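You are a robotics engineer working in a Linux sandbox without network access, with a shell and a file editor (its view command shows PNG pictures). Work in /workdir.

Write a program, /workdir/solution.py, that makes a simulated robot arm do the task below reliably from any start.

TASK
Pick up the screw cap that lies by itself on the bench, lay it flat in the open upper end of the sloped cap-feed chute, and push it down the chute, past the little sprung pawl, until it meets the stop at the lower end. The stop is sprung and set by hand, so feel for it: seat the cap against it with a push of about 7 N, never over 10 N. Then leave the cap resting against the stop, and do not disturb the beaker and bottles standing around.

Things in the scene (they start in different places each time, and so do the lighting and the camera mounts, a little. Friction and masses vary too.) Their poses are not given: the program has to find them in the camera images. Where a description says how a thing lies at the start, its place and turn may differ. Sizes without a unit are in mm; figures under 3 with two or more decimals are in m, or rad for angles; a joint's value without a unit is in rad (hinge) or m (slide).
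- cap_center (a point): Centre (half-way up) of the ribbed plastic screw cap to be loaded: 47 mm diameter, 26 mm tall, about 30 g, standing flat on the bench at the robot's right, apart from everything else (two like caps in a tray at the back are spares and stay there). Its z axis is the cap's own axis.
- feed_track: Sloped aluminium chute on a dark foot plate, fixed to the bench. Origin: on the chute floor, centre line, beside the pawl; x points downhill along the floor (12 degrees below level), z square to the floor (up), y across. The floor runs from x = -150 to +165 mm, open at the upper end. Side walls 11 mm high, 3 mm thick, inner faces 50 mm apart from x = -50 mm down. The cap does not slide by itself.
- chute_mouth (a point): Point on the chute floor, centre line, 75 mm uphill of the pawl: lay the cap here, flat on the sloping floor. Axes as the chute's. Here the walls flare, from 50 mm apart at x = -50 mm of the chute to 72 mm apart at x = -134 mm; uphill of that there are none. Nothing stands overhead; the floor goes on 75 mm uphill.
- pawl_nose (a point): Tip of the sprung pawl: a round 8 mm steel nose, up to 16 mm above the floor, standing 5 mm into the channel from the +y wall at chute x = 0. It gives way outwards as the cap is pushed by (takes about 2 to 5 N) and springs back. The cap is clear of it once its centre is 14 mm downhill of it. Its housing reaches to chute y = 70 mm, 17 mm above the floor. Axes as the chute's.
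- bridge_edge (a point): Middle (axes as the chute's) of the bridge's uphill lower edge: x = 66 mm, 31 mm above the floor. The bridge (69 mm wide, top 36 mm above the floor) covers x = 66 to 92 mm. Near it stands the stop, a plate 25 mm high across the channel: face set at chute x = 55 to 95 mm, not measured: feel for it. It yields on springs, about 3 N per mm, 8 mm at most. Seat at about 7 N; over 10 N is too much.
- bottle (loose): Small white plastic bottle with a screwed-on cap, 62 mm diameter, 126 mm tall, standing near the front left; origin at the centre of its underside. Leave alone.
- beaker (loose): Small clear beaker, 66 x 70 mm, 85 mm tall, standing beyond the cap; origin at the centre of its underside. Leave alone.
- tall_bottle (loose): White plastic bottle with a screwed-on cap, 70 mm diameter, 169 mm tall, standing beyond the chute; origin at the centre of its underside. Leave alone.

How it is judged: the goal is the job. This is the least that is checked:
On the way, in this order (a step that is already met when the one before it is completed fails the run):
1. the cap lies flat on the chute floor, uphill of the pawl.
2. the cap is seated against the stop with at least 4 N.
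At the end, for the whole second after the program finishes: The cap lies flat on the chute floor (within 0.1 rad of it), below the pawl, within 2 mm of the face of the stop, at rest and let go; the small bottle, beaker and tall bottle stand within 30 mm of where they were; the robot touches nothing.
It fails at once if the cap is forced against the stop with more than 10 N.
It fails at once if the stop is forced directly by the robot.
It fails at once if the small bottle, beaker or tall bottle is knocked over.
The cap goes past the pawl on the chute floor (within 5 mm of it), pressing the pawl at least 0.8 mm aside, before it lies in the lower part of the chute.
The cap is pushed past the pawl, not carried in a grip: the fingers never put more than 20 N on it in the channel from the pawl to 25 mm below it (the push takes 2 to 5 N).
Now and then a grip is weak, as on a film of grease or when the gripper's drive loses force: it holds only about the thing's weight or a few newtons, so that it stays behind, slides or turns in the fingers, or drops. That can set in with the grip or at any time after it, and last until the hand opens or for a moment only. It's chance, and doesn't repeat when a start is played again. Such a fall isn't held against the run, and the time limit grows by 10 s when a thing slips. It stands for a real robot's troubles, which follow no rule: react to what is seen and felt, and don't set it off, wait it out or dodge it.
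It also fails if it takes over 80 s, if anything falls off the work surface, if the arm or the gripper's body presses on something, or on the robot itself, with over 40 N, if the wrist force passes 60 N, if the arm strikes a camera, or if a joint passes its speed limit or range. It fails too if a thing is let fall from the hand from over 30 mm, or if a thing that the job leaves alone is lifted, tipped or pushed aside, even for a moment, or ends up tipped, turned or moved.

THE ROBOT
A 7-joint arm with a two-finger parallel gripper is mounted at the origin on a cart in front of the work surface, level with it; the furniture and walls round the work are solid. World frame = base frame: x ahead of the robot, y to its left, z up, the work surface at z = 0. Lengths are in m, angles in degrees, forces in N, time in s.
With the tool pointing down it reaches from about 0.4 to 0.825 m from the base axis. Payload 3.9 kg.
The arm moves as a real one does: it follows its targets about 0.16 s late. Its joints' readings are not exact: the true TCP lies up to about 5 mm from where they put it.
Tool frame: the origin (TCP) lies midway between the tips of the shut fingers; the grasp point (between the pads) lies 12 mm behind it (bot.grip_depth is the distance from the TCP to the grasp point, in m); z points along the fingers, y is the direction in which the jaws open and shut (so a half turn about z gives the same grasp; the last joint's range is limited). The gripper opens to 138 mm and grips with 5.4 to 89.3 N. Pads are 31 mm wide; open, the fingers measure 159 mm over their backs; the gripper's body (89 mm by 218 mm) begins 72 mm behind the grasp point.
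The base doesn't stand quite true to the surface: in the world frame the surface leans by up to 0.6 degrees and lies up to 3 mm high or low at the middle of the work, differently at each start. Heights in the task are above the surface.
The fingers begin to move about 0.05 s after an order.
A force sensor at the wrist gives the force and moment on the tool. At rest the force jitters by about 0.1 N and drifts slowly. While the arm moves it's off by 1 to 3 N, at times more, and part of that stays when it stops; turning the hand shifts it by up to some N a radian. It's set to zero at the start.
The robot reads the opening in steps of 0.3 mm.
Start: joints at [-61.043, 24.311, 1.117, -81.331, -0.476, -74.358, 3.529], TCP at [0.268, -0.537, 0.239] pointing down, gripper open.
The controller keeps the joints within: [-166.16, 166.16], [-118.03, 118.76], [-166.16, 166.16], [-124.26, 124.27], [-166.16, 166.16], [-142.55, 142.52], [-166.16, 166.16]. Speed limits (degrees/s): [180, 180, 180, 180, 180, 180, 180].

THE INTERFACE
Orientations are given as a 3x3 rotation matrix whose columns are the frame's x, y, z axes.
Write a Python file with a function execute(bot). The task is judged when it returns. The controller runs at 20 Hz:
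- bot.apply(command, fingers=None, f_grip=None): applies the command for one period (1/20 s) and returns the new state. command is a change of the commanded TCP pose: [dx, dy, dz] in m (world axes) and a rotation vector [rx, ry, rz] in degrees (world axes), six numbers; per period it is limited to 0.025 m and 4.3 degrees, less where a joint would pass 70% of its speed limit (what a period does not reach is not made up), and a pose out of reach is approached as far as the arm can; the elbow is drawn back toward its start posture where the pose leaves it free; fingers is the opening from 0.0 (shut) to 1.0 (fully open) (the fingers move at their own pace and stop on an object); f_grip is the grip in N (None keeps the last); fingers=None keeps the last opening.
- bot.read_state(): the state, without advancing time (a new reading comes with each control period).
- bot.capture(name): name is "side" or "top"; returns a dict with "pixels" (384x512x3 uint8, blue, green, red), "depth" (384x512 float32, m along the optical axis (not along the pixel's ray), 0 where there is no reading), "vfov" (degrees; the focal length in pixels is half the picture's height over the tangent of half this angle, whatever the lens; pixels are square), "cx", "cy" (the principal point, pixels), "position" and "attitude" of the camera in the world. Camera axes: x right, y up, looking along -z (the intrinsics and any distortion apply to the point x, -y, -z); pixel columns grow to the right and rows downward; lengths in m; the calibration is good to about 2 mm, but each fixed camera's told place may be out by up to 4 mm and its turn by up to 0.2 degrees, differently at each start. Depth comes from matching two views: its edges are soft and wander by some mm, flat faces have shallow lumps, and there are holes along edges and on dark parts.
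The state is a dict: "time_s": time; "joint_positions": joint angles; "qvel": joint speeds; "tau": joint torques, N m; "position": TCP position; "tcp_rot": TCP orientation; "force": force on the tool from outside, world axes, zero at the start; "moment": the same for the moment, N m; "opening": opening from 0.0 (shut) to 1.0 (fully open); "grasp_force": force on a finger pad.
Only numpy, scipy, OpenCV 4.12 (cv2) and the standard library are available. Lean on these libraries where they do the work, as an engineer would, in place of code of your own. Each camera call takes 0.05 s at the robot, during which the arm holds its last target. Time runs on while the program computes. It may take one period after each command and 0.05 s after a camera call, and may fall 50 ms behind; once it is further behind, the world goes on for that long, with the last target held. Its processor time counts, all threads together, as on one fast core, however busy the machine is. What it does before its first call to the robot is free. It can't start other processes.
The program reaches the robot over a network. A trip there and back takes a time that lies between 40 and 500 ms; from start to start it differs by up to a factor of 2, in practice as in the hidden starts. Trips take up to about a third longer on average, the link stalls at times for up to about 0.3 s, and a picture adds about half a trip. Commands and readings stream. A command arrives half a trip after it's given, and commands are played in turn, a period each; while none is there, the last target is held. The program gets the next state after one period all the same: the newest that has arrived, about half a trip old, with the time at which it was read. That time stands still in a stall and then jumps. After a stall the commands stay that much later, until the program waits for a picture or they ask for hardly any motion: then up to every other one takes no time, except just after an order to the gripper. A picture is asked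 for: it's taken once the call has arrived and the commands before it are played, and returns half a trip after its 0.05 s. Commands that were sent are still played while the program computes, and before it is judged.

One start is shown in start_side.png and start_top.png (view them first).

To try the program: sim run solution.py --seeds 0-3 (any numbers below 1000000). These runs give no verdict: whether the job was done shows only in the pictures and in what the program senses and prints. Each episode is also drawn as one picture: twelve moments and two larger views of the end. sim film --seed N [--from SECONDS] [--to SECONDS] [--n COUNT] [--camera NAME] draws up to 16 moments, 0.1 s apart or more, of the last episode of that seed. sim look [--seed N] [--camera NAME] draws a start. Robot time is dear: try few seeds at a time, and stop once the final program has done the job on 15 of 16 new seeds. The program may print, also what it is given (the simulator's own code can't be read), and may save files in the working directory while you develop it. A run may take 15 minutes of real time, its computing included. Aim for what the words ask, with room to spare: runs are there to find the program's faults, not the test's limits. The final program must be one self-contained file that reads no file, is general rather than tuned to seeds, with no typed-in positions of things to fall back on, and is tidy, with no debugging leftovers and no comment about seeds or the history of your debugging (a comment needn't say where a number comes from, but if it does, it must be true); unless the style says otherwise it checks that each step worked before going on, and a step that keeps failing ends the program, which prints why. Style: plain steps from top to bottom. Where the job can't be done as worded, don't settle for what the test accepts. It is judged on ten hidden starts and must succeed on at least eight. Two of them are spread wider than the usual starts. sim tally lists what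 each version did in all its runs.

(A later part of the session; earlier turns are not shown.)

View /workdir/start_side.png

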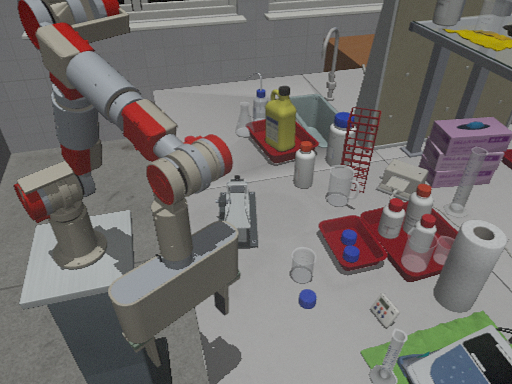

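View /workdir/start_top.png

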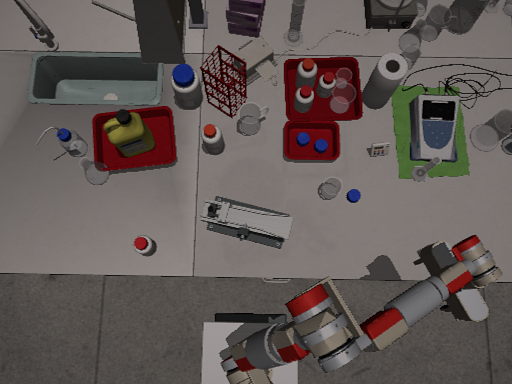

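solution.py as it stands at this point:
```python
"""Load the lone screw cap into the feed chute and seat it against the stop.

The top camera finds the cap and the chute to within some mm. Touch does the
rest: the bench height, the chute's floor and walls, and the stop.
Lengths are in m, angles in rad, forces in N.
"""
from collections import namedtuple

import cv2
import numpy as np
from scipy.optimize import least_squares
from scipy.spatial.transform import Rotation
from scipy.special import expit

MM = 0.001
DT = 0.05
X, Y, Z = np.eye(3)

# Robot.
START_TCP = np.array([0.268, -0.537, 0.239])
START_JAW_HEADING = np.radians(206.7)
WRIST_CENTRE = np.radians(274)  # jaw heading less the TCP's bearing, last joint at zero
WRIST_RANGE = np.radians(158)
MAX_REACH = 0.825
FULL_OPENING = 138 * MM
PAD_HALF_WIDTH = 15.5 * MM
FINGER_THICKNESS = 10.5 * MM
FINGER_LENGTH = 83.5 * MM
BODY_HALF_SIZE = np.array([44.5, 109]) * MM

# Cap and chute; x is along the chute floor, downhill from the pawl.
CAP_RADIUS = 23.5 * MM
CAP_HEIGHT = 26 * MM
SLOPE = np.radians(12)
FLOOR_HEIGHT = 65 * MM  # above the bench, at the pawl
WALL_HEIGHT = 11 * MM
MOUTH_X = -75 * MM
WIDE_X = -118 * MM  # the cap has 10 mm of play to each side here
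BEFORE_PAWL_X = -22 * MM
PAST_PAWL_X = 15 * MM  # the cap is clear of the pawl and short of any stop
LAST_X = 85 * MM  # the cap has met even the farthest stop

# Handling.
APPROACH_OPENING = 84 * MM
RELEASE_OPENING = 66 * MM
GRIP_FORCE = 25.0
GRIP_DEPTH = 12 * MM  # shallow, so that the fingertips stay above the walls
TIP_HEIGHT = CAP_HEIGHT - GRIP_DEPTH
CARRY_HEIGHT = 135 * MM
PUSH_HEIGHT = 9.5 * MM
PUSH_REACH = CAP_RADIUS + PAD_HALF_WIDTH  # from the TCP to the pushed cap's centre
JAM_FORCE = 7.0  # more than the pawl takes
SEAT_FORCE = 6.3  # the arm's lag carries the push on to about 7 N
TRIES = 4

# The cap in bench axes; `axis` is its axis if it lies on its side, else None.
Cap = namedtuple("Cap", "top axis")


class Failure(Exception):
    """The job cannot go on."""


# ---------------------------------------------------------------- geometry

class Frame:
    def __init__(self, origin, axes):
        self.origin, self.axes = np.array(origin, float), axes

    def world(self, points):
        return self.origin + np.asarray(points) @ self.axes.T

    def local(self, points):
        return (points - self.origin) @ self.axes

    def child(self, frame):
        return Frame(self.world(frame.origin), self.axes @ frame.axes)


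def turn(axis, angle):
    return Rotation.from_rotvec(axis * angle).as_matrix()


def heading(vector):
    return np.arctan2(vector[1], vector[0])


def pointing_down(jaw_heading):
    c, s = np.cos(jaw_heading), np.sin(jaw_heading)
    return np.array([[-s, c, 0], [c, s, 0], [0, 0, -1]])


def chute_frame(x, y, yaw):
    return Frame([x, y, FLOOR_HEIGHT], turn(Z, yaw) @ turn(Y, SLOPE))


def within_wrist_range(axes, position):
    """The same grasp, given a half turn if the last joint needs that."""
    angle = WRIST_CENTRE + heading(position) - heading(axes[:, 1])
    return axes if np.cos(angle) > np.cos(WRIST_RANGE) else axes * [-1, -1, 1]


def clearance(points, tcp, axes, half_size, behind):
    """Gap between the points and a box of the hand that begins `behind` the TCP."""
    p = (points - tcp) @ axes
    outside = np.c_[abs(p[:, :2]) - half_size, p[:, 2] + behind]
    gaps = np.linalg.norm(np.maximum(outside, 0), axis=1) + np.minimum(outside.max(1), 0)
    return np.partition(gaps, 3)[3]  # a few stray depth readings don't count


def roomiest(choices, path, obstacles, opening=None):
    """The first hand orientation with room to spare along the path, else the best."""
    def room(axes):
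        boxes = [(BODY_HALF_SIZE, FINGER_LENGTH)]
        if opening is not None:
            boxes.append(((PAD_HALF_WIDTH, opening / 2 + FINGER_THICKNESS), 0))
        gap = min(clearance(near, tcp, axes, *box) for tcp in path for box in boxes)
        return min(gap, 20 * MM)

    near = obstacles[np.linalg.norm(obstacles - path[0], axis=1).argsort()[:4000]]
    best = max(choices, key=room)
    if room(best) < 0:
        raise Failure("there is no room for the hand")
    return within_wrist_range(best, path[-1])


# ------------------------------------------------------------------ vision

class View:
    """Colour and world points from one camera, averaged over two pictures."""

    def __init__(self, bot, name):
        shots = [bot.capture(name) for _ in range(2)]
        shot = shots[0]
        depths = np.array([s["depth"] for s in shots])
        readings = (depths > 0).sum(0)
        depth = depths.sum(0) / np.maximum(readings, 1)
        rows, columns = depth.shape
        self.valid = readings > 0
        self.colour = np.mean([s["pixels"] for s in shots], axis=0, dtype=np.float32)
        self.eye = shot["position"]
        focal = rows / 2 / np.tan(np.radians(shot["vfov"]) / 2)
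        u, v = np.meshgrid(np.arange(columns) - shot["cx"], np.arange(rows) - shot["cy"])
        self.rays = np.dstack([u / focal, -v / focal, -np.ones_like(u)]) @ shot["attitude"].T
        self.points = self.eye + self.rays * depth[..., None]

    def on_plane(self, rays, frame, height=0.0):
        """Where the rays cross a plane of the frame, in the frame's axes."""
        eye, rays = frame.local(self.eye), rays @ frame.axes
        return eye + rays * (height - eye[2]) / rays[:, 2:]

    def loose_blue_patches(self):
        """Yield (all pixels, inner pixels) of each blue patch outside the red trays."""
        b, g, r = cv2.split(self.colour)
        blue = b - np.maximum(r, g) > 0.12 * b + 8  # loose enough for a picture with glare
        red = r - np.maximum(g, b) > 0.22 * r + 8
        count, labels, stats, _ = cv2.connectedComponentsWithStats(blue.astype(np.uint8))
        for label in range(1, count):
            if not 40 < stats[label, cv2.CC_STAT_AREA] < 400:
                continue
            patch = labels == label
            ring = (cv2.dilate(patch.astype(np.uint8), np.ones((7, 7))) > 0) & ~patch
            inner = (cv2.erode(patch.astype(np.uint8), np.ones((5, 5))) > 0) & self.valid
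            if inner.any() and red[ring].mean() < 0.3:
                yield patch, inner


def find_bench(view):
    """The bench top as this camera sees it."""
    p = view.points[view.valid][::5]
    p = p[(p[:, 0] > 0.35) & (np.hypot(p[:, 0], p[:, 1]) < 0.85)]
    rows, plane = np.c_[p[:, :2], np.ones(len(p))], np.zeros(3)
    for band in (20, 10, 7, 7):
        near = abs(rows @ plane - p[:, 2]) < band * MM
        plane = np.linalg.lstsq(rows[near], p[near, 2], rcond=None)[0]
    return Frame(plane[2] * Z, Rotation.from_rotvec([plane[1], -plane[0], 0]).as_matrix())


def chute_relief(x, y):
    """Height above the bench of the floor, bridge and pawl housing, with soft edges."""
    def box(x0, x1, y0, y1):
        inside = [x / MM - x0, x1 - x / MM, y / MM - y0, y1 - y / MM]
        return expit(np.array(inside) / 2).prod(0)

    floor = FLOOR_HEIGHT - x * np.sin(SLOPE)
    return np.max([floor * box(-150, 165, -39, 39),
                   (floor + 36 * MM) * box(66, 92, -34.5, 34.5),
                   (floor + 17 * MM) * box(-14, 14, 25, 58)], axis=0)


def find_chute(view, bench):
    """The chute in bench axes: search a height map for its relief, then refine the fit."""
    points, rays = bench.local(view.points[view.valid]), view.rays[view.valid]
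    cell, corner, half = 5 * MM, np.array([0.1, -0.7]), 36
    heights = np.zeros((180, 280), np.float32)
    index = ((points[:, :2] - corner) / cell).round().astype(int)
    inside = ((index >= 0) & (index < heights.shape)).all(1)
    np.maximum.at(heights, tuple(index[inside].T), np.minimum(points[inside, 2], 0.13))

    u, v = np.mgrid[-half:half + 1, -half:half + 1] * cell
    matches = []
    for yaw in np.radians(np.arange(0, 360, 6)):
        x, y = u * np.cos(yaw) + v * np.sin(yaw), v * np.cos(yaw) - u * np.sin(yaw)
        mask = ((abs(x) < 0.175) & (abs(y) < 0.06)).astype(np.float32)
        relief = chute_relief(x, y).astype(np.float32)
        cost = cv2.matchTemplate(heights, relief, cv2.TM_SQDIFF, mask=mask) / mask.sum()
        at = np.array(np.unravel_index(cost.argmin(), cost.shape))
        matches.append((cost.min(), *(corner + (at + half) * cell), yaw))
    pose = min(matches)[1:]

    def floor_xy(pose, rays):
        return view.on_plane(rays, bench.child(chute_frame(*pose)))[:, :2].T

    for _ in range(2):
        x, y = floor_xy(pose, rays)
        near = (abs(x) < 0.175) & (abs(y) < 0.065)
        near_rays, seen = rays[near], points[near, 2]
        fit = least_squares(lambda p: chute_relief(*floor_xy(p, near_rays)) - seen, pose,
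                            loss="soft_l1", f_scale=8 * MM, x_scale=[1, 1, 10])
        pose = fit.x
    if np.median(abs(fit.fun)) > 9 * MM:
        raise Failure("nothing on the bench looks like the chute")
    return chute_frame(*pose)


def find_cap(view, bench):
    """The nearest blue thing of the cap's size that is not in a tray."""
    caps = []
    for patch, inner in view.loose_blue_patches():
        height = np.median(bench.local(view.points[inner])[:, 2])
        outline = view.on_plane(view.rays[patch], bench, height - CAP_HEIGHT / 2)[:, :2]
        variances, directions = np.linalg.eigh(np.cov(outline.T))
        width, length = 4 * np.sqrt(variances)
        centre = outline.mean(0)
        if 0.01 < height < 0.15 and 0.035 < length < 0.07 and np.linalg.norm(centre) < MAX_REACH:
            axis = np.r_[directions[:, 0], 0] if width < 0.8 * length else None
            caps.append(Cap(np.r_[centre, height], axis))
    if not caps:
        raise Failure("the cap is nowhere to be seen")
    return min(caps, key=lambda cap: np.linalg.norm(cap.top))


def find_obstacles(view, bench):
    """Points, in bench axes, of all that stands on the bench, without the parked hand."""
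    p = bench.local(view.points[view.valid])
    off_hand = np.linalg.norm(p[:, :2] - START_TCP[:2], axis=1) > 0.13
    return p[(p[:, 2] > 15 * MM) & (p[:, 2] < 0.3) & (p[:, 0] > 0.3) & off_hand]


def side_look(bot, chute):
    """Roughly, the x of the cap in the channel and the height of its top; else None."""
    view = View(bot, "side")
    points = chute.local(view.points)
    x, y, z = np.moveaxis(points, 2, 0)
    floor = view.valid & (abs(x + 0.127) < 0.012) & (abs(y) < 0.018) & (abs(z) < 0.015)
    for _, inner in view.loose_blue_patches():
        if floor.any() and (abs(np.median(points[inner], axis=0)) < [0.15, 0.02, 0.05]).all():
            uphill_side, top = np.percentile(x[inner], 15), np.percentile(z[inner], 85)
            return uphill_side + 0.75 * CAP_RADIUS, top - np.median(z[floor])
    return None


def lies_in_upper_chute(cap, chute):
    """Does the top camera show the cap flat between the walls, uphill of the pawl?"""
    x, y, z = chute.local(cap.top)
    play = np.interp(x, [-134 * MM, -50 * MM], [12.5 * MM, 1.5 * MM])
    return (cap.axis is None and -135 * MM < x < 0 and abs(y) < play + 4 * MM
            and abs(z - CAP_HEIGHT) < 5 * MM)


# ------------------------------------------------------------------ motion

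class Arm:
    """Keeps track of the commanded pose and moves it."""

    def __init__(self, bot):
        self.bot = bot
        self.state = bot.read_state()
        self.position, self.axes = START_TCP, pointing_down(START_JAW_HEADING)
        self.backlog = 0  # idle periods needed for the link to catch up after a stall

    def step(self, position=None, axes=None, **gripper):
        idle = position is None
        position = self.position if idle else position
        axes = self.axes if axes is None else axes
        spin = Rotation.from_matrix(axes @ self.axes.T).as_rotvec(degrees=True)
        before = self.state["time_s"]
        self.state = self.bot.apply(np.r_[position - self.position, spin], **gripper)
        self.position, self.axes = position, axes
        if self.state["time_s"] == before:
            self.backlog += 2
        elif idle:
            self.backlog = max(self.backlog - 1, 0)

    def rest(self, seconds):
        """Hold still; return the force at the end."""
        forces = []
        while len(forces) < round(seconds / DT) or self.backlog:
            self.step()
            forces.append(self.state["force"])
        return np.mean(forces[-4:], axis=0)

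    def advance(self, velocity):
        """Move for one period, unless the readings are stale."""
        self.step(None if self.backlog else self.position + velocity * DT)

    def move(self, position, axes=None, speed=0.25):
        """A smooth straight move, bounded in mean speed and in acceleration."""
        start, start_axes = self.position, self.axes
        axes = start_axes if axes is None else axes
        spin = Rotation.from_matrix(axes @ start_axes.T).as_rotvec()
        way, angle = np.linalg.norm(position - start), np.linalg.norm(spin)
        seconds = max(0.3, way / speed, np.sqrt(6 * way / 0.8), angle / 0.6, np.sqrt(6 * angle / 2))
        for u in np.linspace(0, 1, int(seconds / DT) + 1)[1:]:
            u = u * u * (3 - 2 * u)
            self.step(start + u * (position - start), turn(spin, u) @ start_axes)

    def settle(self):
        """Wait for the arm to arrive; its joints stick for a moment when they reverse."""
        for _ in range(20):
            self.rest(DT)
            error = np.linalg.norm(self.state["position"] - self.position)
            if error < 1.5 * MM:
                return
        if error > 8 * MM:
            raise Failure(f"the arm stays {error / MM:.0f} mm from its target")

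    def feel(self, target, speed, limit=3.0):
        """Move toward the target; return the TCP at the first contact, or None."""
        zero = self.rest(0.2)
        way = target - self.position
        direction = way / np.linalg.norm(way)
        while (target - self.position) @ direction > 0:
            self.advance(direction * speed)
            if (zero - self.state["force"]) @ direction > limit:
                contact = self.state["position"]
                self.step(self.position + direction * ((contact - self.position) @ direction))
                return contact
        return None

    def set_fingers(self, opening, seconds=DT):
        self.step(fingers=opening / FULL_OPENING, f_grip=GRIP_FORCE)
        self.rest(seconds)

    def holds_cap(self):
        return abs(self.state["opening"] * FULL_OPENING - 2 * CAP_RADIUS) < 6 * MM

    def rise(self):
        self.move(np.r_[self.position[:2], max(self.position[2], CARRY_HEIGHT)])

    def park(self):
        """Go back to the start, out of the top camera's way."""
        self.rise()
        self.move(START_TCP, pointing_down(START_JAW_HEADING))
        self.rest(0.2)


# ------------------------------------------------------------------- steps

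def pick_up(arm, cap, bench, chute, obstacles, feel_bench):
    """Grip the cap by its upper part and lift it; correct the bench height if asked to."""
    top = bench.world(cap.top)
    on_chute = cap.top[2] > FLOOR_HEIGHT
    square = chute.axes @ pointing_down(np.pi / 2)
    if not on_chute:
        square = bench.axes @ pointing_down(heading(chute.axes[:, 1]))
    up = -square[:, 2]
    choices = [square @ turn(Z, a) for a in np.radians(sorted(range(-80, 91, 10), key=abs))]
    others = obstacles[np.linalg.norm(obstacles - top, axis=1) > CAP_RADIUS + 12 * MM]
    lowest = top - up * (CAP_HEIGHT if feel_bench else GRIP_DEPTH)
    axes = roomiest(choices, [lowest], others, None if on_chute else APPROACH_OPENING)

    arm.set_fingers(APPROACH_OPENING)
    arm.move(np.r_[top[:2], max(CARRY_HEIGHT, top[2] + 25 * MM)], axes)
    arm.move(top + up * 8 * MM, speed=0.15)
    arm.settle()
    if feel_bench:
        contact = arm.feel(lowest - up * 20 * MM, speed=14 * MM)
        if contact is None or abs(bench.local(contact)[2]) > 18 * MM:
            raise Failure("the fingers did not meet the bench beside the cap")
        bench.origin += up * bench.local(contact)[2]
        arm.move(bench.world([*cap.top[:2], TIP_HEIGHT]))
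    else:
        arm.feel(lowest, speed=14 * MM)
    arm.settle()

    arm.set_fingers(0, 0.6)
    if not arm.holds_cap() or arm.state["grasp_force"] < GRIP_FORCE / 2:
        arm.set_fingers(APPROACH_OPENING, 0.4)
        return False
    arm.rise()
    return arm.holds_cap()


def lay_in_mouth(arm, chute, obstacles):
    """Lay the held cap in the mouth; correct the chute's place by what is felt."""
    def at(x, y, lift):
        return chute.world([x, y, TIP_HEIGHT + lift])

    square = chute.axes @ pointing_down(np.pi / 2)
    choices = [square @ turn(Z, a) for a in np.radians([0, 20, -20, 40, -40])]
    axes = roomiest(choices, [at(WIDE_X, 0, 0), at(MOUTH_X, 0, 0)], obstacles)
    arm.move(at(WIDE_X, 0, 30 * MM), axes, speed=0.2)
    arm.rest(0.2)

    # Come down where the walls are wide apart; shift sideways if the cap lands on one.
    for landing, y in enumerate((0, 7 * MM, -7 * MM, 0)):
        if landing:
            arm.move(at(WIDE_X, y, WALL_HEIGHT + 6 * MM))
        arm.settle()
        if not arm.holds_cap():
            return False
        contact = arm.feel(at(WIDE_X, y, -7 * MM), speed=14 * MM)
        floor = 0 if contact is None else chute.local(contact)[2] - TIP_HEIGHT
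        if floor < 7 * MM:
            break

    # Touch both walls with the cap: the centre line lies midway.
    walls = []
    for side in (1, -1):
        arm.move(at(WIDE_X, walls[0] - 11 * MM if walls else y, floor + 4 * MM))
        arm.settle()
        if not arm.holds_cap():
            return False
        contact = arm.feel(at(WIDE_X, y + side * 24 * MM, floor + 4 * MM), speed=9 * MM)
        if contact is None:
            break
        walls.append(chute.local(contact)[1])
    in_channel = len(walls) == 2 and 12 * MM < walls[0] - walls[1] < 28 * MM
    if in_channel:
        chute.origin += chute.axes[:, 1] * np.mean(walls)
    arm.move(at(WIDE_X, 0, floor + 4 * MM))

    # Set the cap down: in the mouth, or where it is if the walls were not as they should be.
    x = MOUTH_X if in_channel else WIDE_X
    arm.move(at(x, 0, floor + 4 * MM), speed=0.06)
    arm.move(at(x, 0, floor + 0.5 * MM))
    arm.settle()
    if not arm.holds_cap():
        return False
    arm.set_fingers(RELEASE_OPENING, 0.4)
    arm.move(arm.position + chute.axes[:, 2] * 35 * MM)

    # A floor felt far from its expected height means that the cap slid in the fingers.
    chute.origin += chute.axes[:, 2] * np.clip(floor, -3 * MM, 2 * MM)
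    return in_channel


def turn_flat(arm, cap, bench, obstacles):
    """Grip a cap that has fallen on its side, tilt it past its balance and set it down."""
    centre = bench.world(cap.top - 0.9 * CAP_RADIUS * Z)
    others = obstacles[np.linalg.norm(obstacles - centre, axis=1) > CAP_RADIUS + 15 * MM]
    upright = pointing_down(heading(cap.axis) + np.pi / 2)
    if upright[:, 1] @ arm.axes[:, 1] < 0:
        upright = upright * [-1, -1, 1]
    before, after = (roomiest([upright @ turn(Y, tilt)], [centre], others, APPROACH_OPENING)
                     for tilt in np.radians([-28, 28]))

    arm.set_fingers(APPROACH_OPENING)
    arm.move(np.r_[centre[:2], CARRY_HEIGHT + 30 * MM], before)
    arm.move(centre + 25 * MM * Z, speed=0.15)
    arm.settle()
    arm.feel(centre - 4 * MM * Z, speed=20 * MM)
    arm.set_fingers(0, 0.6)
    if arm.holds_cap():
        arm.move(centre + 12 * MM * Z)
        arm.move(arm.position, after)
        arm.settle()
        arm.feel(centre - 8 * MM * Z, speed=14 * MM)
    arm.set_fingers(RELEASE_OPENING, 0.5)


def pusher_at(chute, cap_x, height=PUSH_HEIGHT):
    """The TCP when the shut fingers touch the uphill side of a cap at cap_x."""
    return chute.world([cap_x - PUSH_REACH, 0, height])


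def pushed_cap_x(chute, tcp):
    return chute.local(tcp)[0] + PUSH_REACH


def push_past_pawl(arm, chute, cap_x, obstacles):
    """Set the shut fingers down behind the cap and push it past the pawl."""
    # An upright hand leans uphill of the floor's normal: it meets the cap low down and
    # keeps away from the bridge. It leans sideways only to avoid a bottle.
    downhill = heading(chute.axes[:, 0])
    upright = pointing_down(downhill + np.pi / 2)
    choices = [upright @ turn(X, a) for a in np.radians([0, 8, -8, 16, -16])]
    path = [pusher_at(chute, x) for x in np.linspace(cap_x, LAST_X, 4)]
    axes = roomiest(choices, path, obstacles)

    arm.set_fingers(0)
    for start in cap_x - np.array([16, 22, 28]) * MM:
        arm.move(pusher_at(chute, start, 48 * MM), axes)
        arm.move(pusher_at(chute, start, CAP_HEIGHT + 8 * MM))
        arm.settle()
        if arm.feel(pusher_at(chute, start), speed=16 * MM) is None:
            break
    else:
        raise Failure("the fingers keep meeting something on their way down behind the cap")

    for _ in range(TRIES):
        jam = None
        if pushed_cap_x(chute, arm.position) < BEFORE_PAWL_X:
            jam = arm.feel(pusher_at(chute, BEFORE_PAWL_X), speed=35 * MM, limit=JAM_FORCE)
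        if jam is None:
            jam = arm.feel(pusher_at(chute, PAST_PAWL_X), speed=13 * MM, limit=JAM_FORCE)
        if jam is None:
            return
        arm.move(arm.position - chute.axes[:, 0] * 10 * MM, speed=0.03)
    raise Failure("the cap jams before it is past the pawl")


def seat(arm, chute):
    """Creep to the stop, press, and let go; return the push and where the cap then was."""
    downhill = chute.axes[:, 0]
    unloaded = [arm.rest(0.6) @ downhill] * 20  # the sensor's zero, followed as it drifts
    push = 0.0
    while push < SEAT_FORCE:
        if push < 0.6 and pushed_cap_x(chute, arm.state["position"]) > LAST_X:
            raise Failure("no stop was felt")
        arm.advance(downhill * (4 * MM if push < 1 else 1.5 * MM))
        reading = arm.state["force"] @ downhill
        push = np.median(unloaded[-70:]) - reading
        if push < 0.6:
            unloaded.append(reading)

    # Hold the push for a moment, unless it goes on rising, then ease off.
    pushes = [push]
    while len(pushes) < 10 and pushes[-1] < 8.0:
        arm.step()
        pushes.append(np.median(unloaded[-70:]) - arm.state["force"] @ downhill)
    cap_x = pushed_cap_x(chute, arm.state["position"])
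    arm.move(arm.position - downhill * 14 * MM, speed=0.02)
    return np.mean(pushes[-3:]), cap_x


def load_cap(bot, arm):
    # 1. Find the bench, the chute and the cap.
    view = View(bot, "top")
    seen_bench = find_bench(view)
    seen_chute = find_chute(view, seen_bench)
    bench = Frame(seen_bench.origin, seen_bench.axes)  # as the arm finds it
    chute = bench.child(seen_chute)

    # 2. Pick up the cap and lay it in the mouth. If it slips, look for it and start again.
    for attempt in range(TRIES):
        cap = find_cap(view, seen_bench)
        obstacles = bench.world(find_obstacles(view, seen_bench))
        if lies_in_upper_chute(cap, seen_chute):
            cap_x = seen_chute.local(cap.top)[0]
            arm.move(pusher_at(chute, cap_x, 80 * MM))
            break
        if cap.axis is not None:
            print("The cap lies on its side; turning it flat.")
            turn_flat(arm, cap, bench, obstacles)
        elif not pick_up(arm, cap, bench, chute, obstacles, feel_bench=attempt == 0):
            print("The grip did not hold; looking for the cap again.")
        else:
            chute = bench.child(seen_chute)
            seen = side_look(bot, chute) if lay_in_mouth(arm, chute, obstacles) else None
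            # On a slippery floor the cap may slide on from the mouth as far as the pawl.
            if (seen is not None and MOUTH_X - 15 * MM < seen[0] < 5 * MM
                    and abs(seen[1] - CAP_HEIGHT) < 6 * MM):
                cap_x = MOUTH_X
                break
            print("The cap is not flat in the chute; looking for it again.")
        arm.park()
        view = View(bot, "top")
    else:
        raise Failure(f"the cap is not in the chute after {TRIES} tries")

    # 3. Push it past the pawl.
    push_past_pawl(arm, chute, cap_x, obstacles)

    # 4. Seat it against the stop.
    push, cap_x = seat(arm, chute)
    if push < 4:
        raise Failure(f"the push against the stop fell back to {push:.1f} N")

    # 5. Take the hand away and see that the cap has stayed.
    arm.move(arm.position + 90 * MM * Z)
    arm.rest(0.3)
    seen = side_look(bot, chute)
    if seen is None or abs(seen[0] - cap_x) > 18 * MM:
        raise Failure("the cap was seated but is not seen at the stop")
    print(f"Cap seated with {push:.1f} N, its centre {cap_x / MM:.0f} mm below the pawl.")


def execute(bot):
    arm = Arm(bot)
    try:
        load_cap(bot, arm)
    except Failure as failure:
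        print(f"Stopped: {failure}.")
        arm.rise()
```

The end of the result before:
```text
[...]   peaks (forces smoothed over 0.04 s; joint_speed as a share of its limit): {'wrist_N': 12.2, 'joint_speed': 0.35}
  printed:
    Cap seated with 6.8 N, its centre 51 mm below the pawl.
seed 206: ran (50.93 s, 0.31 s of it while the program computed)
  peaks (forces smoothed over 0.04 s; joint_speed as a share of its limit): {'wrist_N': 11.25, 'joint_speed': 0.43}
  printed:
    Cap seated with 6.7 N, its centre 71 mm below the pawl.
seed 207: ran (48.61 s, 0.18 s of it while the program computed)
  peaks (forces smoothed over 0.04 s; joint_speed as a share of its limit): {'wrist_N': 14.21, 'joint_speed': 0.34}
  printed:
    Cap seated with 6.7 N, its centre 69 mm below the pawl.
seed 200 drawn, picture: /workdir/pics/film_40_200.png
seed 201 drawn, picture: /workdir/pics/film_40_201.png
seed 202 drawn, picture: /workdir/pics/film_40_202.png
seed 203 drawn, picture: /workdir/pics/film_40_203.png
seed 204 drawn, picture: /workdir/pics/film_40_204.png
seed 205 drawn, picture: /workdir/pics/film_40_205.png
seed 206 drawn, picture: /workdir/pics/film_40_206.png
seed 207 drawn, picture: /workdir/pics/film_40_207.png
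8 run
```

```bash
cd /workdir; python3 - <<'E'
s=open('solution.py').read()
def rep(a,b,n=1):
    global s
    assert s.count(a)==n,(a,s.count(a)); s=s.replace(a,b)
rep('MOUTH_X - 15 * MM < seen[0] < 5 * MM','MOUTH_X - SIDE_ERROR < seen[0] < 5 * MM')
rep('abs(seen[0] - cap_x) > 18 * MM','abs(seen[0] - cap_x) > SIDE_ERROR')
rep('[16, 22, 28]','[16, 25, 34]')
rep('TRIES = 4\n','SIDE_ERROR = 25 * MM  # how far the side camera may misjudge the cap along the chute\nTRIES = 4\n')
open('solution.py','w').write(s)
E
cat > dev/ends.py <<'E'
import cv2,sys,numpy as np
t=[]
for f in sys.argv[1:]:
    im=cv2.imread(f); c=im[760:1020,780:1060].copy(); c=cv2.resize(c,None,fx=1.5,fy=1.5,interpolation=cv2.INTER_CUBIC); cv2.putText(c,f.split('_')[-1][:-4],(5,20),0,.7,(0,255,255),2); t.append(c)
cv2.imwrite('dev/c.png',np.vstack([np.hstack(t[i:i+4]) for i in range(0,len(t),4)]))
E
python3 dev/ends.py pics/film_40_20?.png; sed -n 1,175p solution.py
```

View /workdir/dev/c.png

```text
"""Load the lone screw cap into the feed chute and seat it against the stop.

The top camera finds the cap and the chute to within some mm. Touch does the
rest: the bench height, the chute's floor and walls, and the stop.
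Lengths are in m, angles in rad, forces in N.
"""
from collections import namedtuple

import cv2
import numpy as np
from scipy.optimize import least_squares
from scipy.spatial.transform import Rotation
from scipy.special import expit

MM = 0.001
DT = 0.05
X, Y, Z = np.eye(3)

# Robot.
START_TCP = np.array([0.268, -0.537, 0.239])
START_JAW_HEADING = np.radians(206.7)
WRIST_CENTRE = np.radians(274)  # jaw heading less the TCP's bearing, last joint at zero
WRIST_RANGE = np.radians(158)
MAX_REACH = 0.825
FULL_OPENING = 138 * MM
PAD_HALF_WIDTH = 15.5 * MM
FINGER_THICKNESS = 10.5 * MM
FINGER_LENGTH = 83.5 * MM
BODY_HALF_SIZE = np.array([44.5, 109]) * MM

# Cap and chute; x is along the chute floor, downhill from the pawl.
CAP_RADIUS = 23.5 * MM
CAP_HEIGHT = 26 * MM
SLOPE = np.radians(12)
FLOOR_HEIGHT = 65 * MM  # above the bench, at the pawl
WALL_HEIGHT = 11 * MM
MOUTH_X = -75 * MM
WIDE_X = -118 * MM  # the cap has 10 mm of play to each side here
BEFORE_PAWL_X = -22 * MM
PAST_PAWL_X = 15 * MM  # the cap is clear of the pawl and short of any stop
LAST_X = 85 * MM  # the cap has met even the farthest stop

# Handling.
APPROACH_OPENING = 84 * MM
RELEASE_OPENING = 66 * MM
GRIP_FORCE = 25.0
GRIP_DEPTH = 12 * MM  # shallow, so that the fingertips stay above the walls
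TIP_HEIGHT = CAP_HEIGHT - GRIP_DEPTH
CARRY_HEIGHT = 135 * MM
PUSH_HEIGHT = 9.5 * MM
PUSH_REACH = CAP_RADIUS + PAD_HALF_WIDTH  # from the TCP to the pushed cap's centre
JAM_FORCE = 7.0  # more than the pawl takes
SEAT_FORCE = 6.3  # the arm's lag carries the push on to about 7 N
SIDE_ERROR = 25 * MM  # how far the side camera may misjudge the cap along the chute
TRIES = 4

# The cap in bench axes; `axis` is its axis if it lies on its side, else None.
Cap = namedtuple("Cap", "top axis")


class Failure(Exception):
    """The job cannot go on."""


# ---------------------------------------------------------------- geometry

class Frame:
    def __init__(self, origin, axes):
        self.origin, self.axes = np.array(origin, float), axes

    def world(self, points):
        return self.origin + np.asarray(points) @ self.axes.T

    def local(self, points):
        return (points - self.origin) @ self.axes

    def child(self, frame):
        return Frame(self.world(frame.origin), self.axes @ frame.axes)


def turn(axis, angle):
    return Rotation.from_rotvec(axis * angle).as_matrix()


def heading(vector):
    return np.arctan2(vector[1], vector[0])


def pointing_down(jaw_heading):
    c, s = np.cos(jaw_heading), np.sin(jaw_heading)
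    return np.array([[-s, c, 0], [c, s, 0], [0, 0, -1]])


def chute_frame(x, y, yaw):
    return Frame([x, y, FLOOR_HEIGHT], turn(Z, yaw) @ turn(Y, SLOPE))


def within_wrist_range(axes, position):
    """The same grasp, given a half turn if the last joint needs that."""
    angle = WRIST_CENTRE + heading(position) - heading(axes[:, 1])
    return axes if np.cos(angle) > np.cos(WRIST_RANGE) else axes * [-1, -1, 1]


def clearance(points, tcp, axes, half_size, behind):
    """Gap between the points and a box of the hand that begins `behind` the TCP."""
    p = (points - tcp) @ axes
    outside = np.c_[abs(p[:, :2]) - half_size, p[:, 2] + behind]
    gaps = np.linalg.norm(np.maximum(outside, 0), axis=1) + np.minimum(outside.max(1), 0)
    return np.partition(gaps, 3)[3]  # a few stray depth readings don't count


def roomiest(choices, path, obstacles, opening=None):
    """The first hand orientation with room to spare along the path, else the best."""
    def room(axes):
        boxes = [(BODY_HALF_SIZE, FINGER_LENGTH)]
        if opening is not None:
            boxes.append(((PAD_HALF_WIDTH, opening / 2 + FINGER_THICKNESS), 0))
        gap = min(clearance(near, tcp, axes, *box) for tcp in path for box in boxes)
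        return min(gap, 20 * MM)

    near = obstacles[np.linalg.norm(obstacles - path[0], axis=1).argsort()[:4000]]
    best = max(choices, key=room)
    if room(best) < 0:
        raise Failure("there is no room for the hand")
    return within_wrist_range(best, path[-1])


# ------------------------------------------------------------------ vision

class View:
    """Colour and world points from one camera, averaged over two pictures."""

    def __init__(self, bot, name):
        shots = [bot.capture(name) for _ in range(2)]
        shot = shots[0]
        depths = np.array([s["depth"] for s in shots])
        readings = (depths > 0).sum(0)
        depth = depths.sum(0) / np.maximum(readings, 1)
        rows, columns = depth.shape
        self.valid = readings > 0
        self.colour = np.mean([s["pixels"] for s in shots], axis=0, dtype=np.float32)
        self.eye = shot["position"]
        focal = rows / 2 / np.tan(np.radians(shot["vfov"]) / 2)
        u, v = np.meshgrid(np.arange(columns) - shot["cx"], np.arange(rows) - shot["cy"])
        self.rays = np.dstack([u / focal, -v / focal, -np.ones_like(u)]) @ shot["attitude"].T
        self.points = self.eye + self.rays * depth[..., None]

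    def on_plane(self, rays, frame, height=0.0):
        """Where the rays cross a plane of the frame, in the frame's axes."""
        eye, rays = frame.local(self.eye), rays @ frame.axes
        return eye + rays * (height - eye[2]) / rays[:, 2:]

    def loose_blue_patches(self):
        """Yield (all pixels, inner pixels) of each blue patch outside the red trays."""
        b, g, r = cv2.split(self.colour)
        blue = b - np.maximum(r, g) > 0.12 * b + 8  # loose enough for a picture with glare
        red = r - np.maximum(g, b) > 0.22 * r + 8
        count, labels, stats, _ = cv2.connectedComponentsWithStats(blue.astype(np.uint8))
        for label in range(1, count):
            if not 40 < stats[label, cv2.CC_STAT_AREA] < 400:
                continue
            patch = labels == label
            ring = (cv2.dilate(patch.astype(np.uint8), np.ones((7, 7))) > 0) & ~patch
            inner = (cv2.erode(patch.astype(np.uint8), np.ones((5, 5))) > 0) & self.valid
            if inner.any() and red[ring].mean() < 0.3:
                yield patch, inner


def find_bench(view):
    """The bench top as this camera sees it."""
    p = view.points[view.valid][::5]
    p = p[(p[:, 0] > 0.35) & (np.hypot(p[:, 0], p[:, 1]) < 0.85)]
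    rows, plane = np.c_[p[:, :2], np.ones(len(p))], np.zeros(3)
    for band in (20, 10, 7, 7):
        near = abs(rows @ plane - p[:, 2]) < band * MM
```

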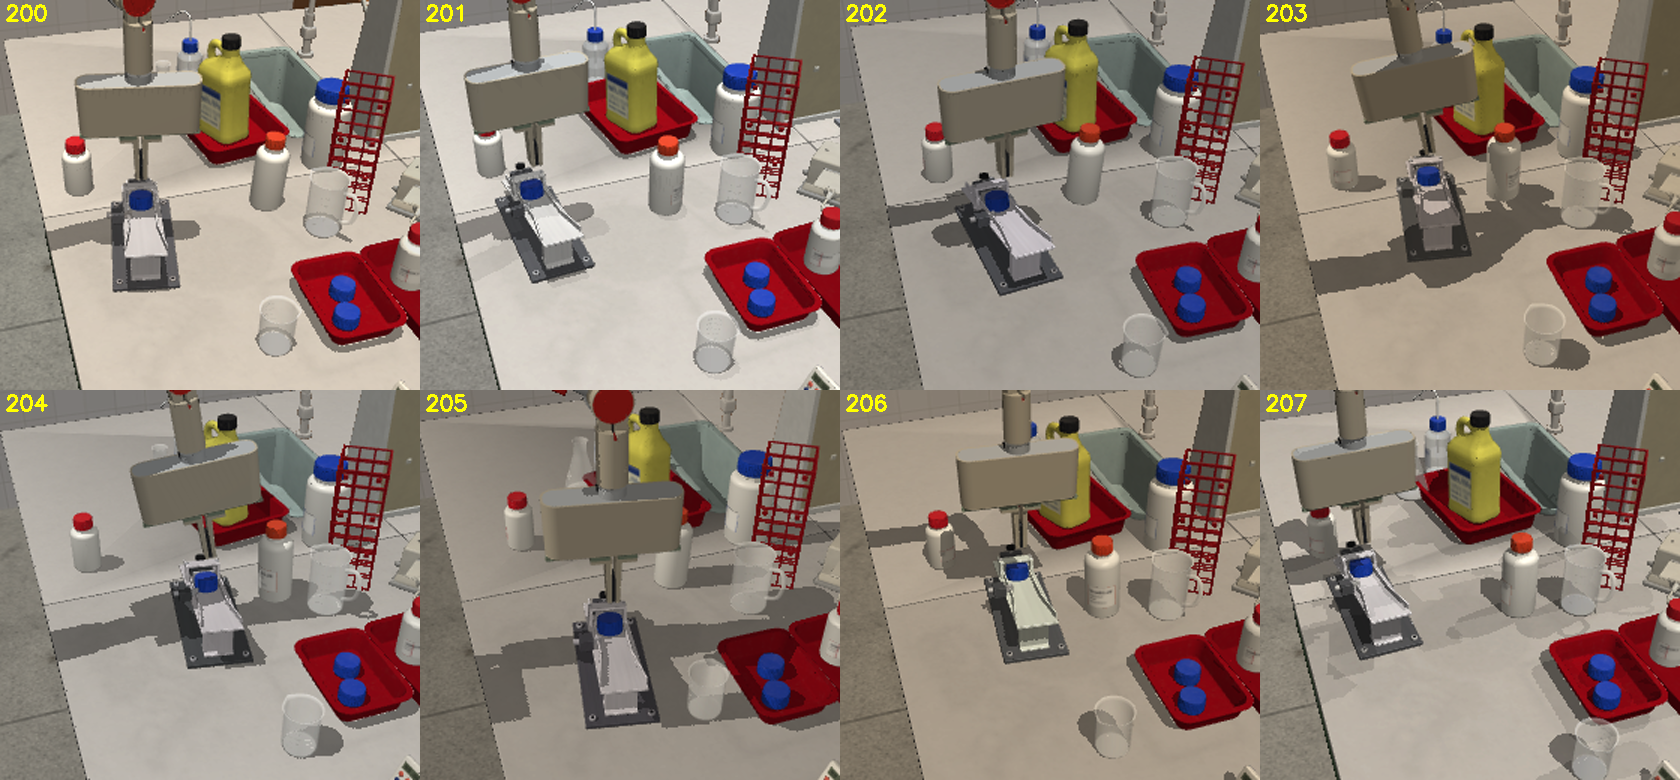

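```bash
cd /workdir; sim run solution.py --seeds 300-307 | grep -v drawn; sim run solution.py --seeds 308-315 | grep -v drawn; python3 dev/ends.py $(for i in $(seq 300 315); do ls pics/film_*_$i.png; done); sim tally | tail -8
```

View /workdir/dev/c.png

```text
seed 300: ran (58.38 s, 0.27 s of it while the program computed)
  peaks (forces smoothed over 0.04 s; joint_speed as a share of its limit): {'wrist_N': 15.04, 'joint_speed': 0.38}
  printed:
    The grip did not hold; looking for the cap again.
    Cap seated with 6.5 N, its centre 64 mm below the pawl.
seed 301: ran (50.22 s, 0.27 s of it while the program computed)
  peaks (forces smoothed over 0.04 s; joint_speed as a share of its limit): {'wrist_N': 14.74, 'joint_speed': 0.26}
  printed:
    Cap seated with 6.9 N, its centre 70 mm below the pawl.
seed 302: ran (45.78 s, 0.2 s of it while the program computed)
  peaks (forces smoothed over 0.04 s; joint_speed as a share of its limit): {'wrist_N': 21.06, 'joint_speed': 0.35}
  printed:
    Cap seated with 6.7 N, its centre 44 mm below the pawl.
seed 303: ran (50.83 s, 0.23 s of it while the program computed)
  peaks (forces smoothed over 0.04 s; joint_speed as a share of its limit): {'wrist_N': 20.91, 'joint_speed': 0.37}
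  printed:
    Cap seated with 6.6 N, its centre 66 mm below the pawl.
seed 304: ran (42.16 s, 0.27 s of it while the program computed)
  peaks (forces smoothed over 0.04 s; joint_speed as a share of its limit): {'wrist_N': 10.44, 'joint_speed': 0.26}
  printed:
    Cap seated with 6.6 N, its centre 37 mm below the pawl.
seed 305: ran (41.69 s, 0.17 s of it while the program computed)
  peaks (forces smoothed over 0.04 s; joint_speed as a share of its limit): {'wrist_N': 13.64, 'joint_speed': 0.31}
  printed:
    Cap seated with 6.8 N, its centre 32 mm below the pawl.
seed 306: ran (51.17 s, 0.32 s of it while the program computed)
  peaks (forces smoothed over 0.04 s; joint_speed as a share of its limit): {'wrist_N': 21.36, 'joint_speed': 0.41}
  printed:
    Cap seated with 6.9 N, its centre 71 mm below the pawl.
seed 307: ran (43.47 s, 0.28 s of it while the program computed)
  peaks (forces smoothed over 0.04 s; joint_speed as a share of its limit): {'wrist_N': 13.24, 'joint_speed': 0.34}
  printed:
    Cap seated with 6.8 N, its centre 37 mm below the pawl.
8 run
seed 308: ran (44.73 s, 0.37 s of it while the program computed)
  peaks (forces smoothed over 0.04 s; joint_speed as a share of its limit): {'wrist_N': 20.19, 'joint_speed': 0.31}
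  printed:
    Cap seated with 6.7 N, its centre 44 mm below the pawl.
seed 309: ran (47.89 s, 0.25 s of it while the program computed)
  peaks (forces smoothed over 0.04 s; joint_speed as a share of its limit): {'wrist_N': 11.2, 'joint_speed': 0.31}
  printed:
    Cap seated with 7.0 N, its centre 46 mm below the pawl.
seed 310: ran (44.93 s, 0.27 s of it while the program computed)
  peaks (forces smoothed over 0.04 s; joint_speed as a share of its limit): {'wrist_N': 17.1, 'joint_speed': 0.36}
  printed:
    Cap seated with 6.7 N, its centre 44 mm below the pawl.
seed 311: ran (43.38 s, 0.23 s of it while the program computed)
  peaks (forces smoothed over 0.04 s; joint_speed as a share of its limit): {'wrist_N': 13.08, 'joint_speed': 0.28}
  printed:
    Cap seated with 6.7 N, its centre 36 mm below the pawl.
seed 312: ran (46.92 s, 0.37 s of it while the program computed)
  peaks (forces smoothed over 0.04 s; joint_speed as a share of its limit): {'wrist_N': 16.25, 'joint_speed': 0.32}
  printed:
    Cap seated with 6.7 N, its centre 59 mm below the pawl.
seed 313: ran (46.21 s, 0.38 s of it while the program computed)
  peaks (forces smoothed over 0.04 s; joint_speed as a share of its limit): {'wrist_N': 17.61, 'joint_speed': 0.34}
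  printed:
    Cap seated with 6.7 N, its centre 51 mm below the pawl.
seed 314: ran (42.9 s, 0.25 s of it while the program computed)
  peaks (forces smoothed over 0.04 s; joint_speed as a share of its limit): {'wrist_N': 20.94, 'joint_speed': 0.28}
  printed:
    Cap seated with 6.6 N, its centre 42 mm below the pawl.
seed 315: ran (50.79 s, 0.36 s of it while the program computed)
  peaks (forces smoothed over 0.04 s; joint_speed as a share of its limit): {'wrist_N': 13.77, 'joint_speed': 0.29}
  printed:
    Cap seated with 6.8 N, its centre 76 mm below the pawl.
8 run
version 8, dev/dropS.py: 2 runs, on seeds 11; peak wrist force 17 N, highest fall 7 mm, largest shift of a thing to be left alone 0 mm
version 9, dev/dropF.py: 1 runs, on seeds 12; peak wrist force 12 N, highest fall 0 mm, largest shift of a thing to be left alone 0 mm
version 10, dev/dropE.py: 1 runs, on seeds 13; peak wrist force 21 N, highest fall 47 mm, largest shift of a thing to be left alone 0 mm
version 11, dev/gap.py: 1 runs, on seeds 13; peak wrist force 16 N, highest fall 0 mm, largest shift of a thing to be left alone 0 mm
version 12, solution.py: 8 runs, on seeds 100-107; peak wrist force 24 N, highest fall 1 mm, largest shift of a thing to be left alone 0 mm
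version 13, dev/h.py: 2 runs, on seeds 101-102; peak wrist force 29 N, highest fall 0 mm, largest shift of a thing to be left alone 0 mm
version 14, solution.py: 8 runs, on seeds 200-207; peak wrist force 19 N, highest fall 1 mm, largest shift of a thing to be left alone 1 mm
version 15, solution.py as it stands: 16 runs, on seeds 300-315; peak wrist force 21 N, highest fall 1 mm, largest shift of a thing to be left alone 1 mm
```

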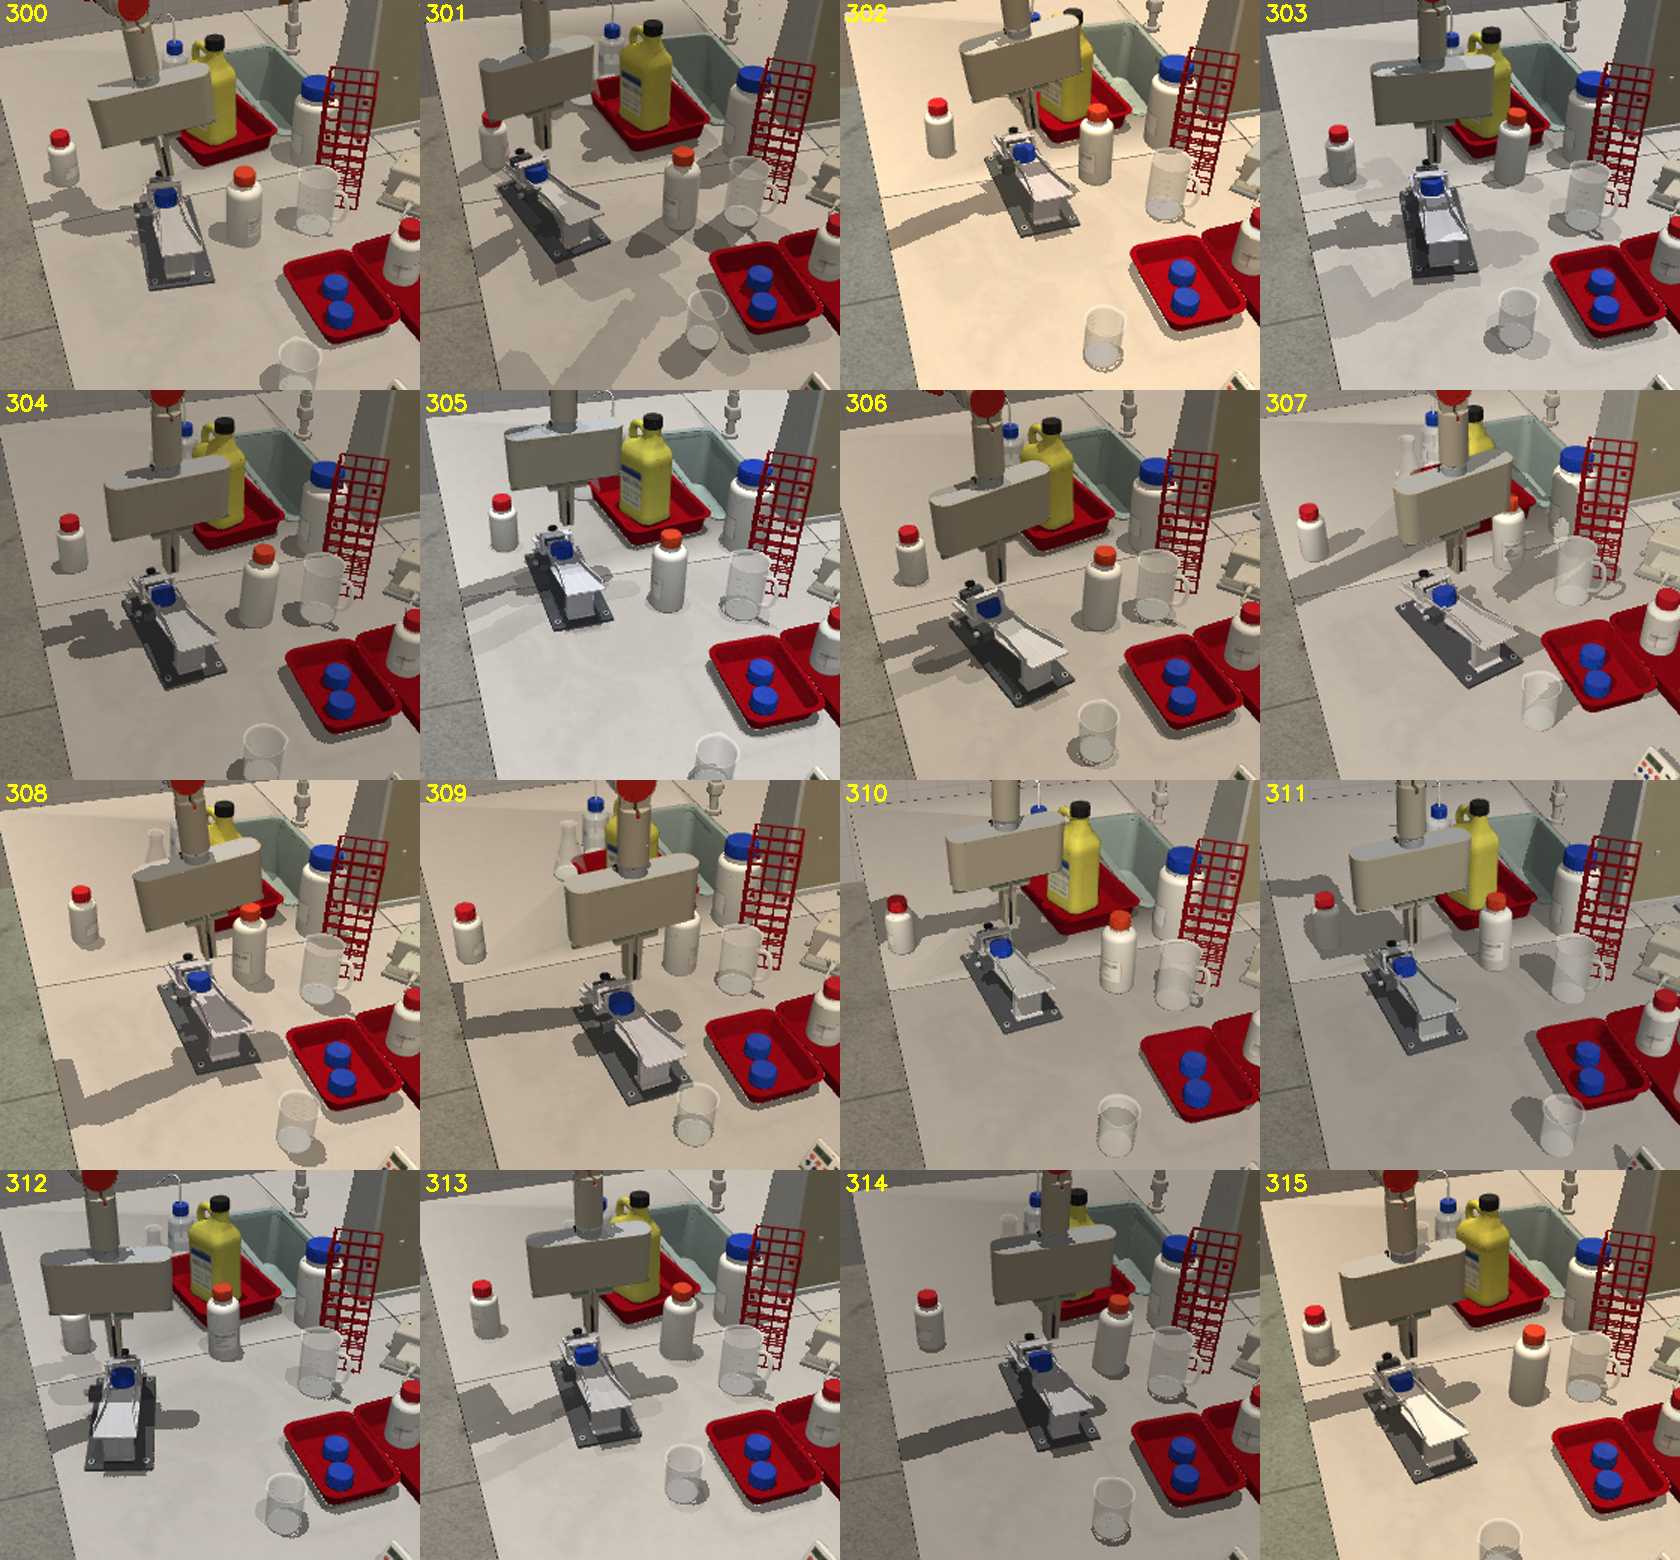

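```bash
cd /workdir; cat > dev/idle.py <<'E'
def execute(bot):
    for _ in range(20): bot.apply([0]*6)
E
sim run dev/idle.py --seeds 207,301,307,311 | grep -v drawn; sim tally
```

```text
seed 207: ran (2.33 s)
  peaks (forces smoothed over 0.04 s; joint_speed as a share of its limit): {'wrist_N': 2.95, 'joint_speed': 0.02}
seed 301: ran (2.35 s)
  peaks (forces smoothed over 0.04 s; joint_speed as a share of its limit): {'wrist_N': 0.23, 'joint_speed': 0.0}
seed 307: ran (2.34 s)
  peaks (forces smoothed over 0.04 s; joint_speed as a share of its limit): {'wrist_N': 2.83, 'joint_speed': 0.01}
seed 311: ran (2.33 s)
  peaks (forces smoothed over 0.04 s; joint_speed as a share of its limit): {'wrist_N': 0.08, 'joint_speed': 0.0}
4 run
versions 1-4: 14 runs
version 5, dev/dropB.py: 1 runs, on seeds 8; peak wrist force 16 N, highest fall 104 mm, largest shift of a thing to be left alone 0 mm
version 6, dev/dropC.py: 1 runs, on seeds 9; peak wrist force 17 N, highest fall 33 mm, largest shift of a thing to be left alone 1 mm
version 7, dev/dropD.py: 1 runs, on seeds 10; peak wrist force 40 N, highest fall 14 mm, largest shift of a thing to be left alone 0 mm
version 8, dev/dropS.py: 2 runs, on seeds 11; peak wrist force 17 N, highest fall 7 mm, largest shift of a thing to be left alone 0 mm
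version 9, dev/dropF.py: 1 runs, on seeds 12; peak wrist force 12 N, highest fall 0 mm, largest shift of a thing to be left alone 0 mm
version 10, dev/dropE.py: 1 runs, on seeds 13; peak wrist force 21 N, highest fall 47 mm, largest shift of a thing to be left alone 0 mm
version 11, dev/gap.py: 1 runs, on seeds 13; peak wrist force 16 N, highest fall 0 mm, largest shift of a thing to be left alone 0 mm
version 12, solution.py: 8 runs, on seeds 100-107; peak wrist force 24 N, highest fall 1 mm, largest shift of a thing to be left alone 0 mm
version 13, dev/h.py: 2 runs, on seeds 101-102; peak wrist force 29 N, highest fall 0 mm, largest shift of a thing to be left alone 0 mm
version 14, solution.py: 8 runs, on seeds 200-207; peak wrist force 19 N, highest fall 1 mm, largest shift of a thing to be left alone 1 mm
version 15, solution.py as it stands: 16 runs, on seeds 300-315; peak wrist force 21 N, highest fall 1 mm, largest shift of a thing to be left alone 1 mm
version 16, dev/idle.py: 4 runs, on seeds 207,301,307,311; peak wrist force 3 N, highest fall 0 mm, largest shift of a thing to be left alone 1 mm
```

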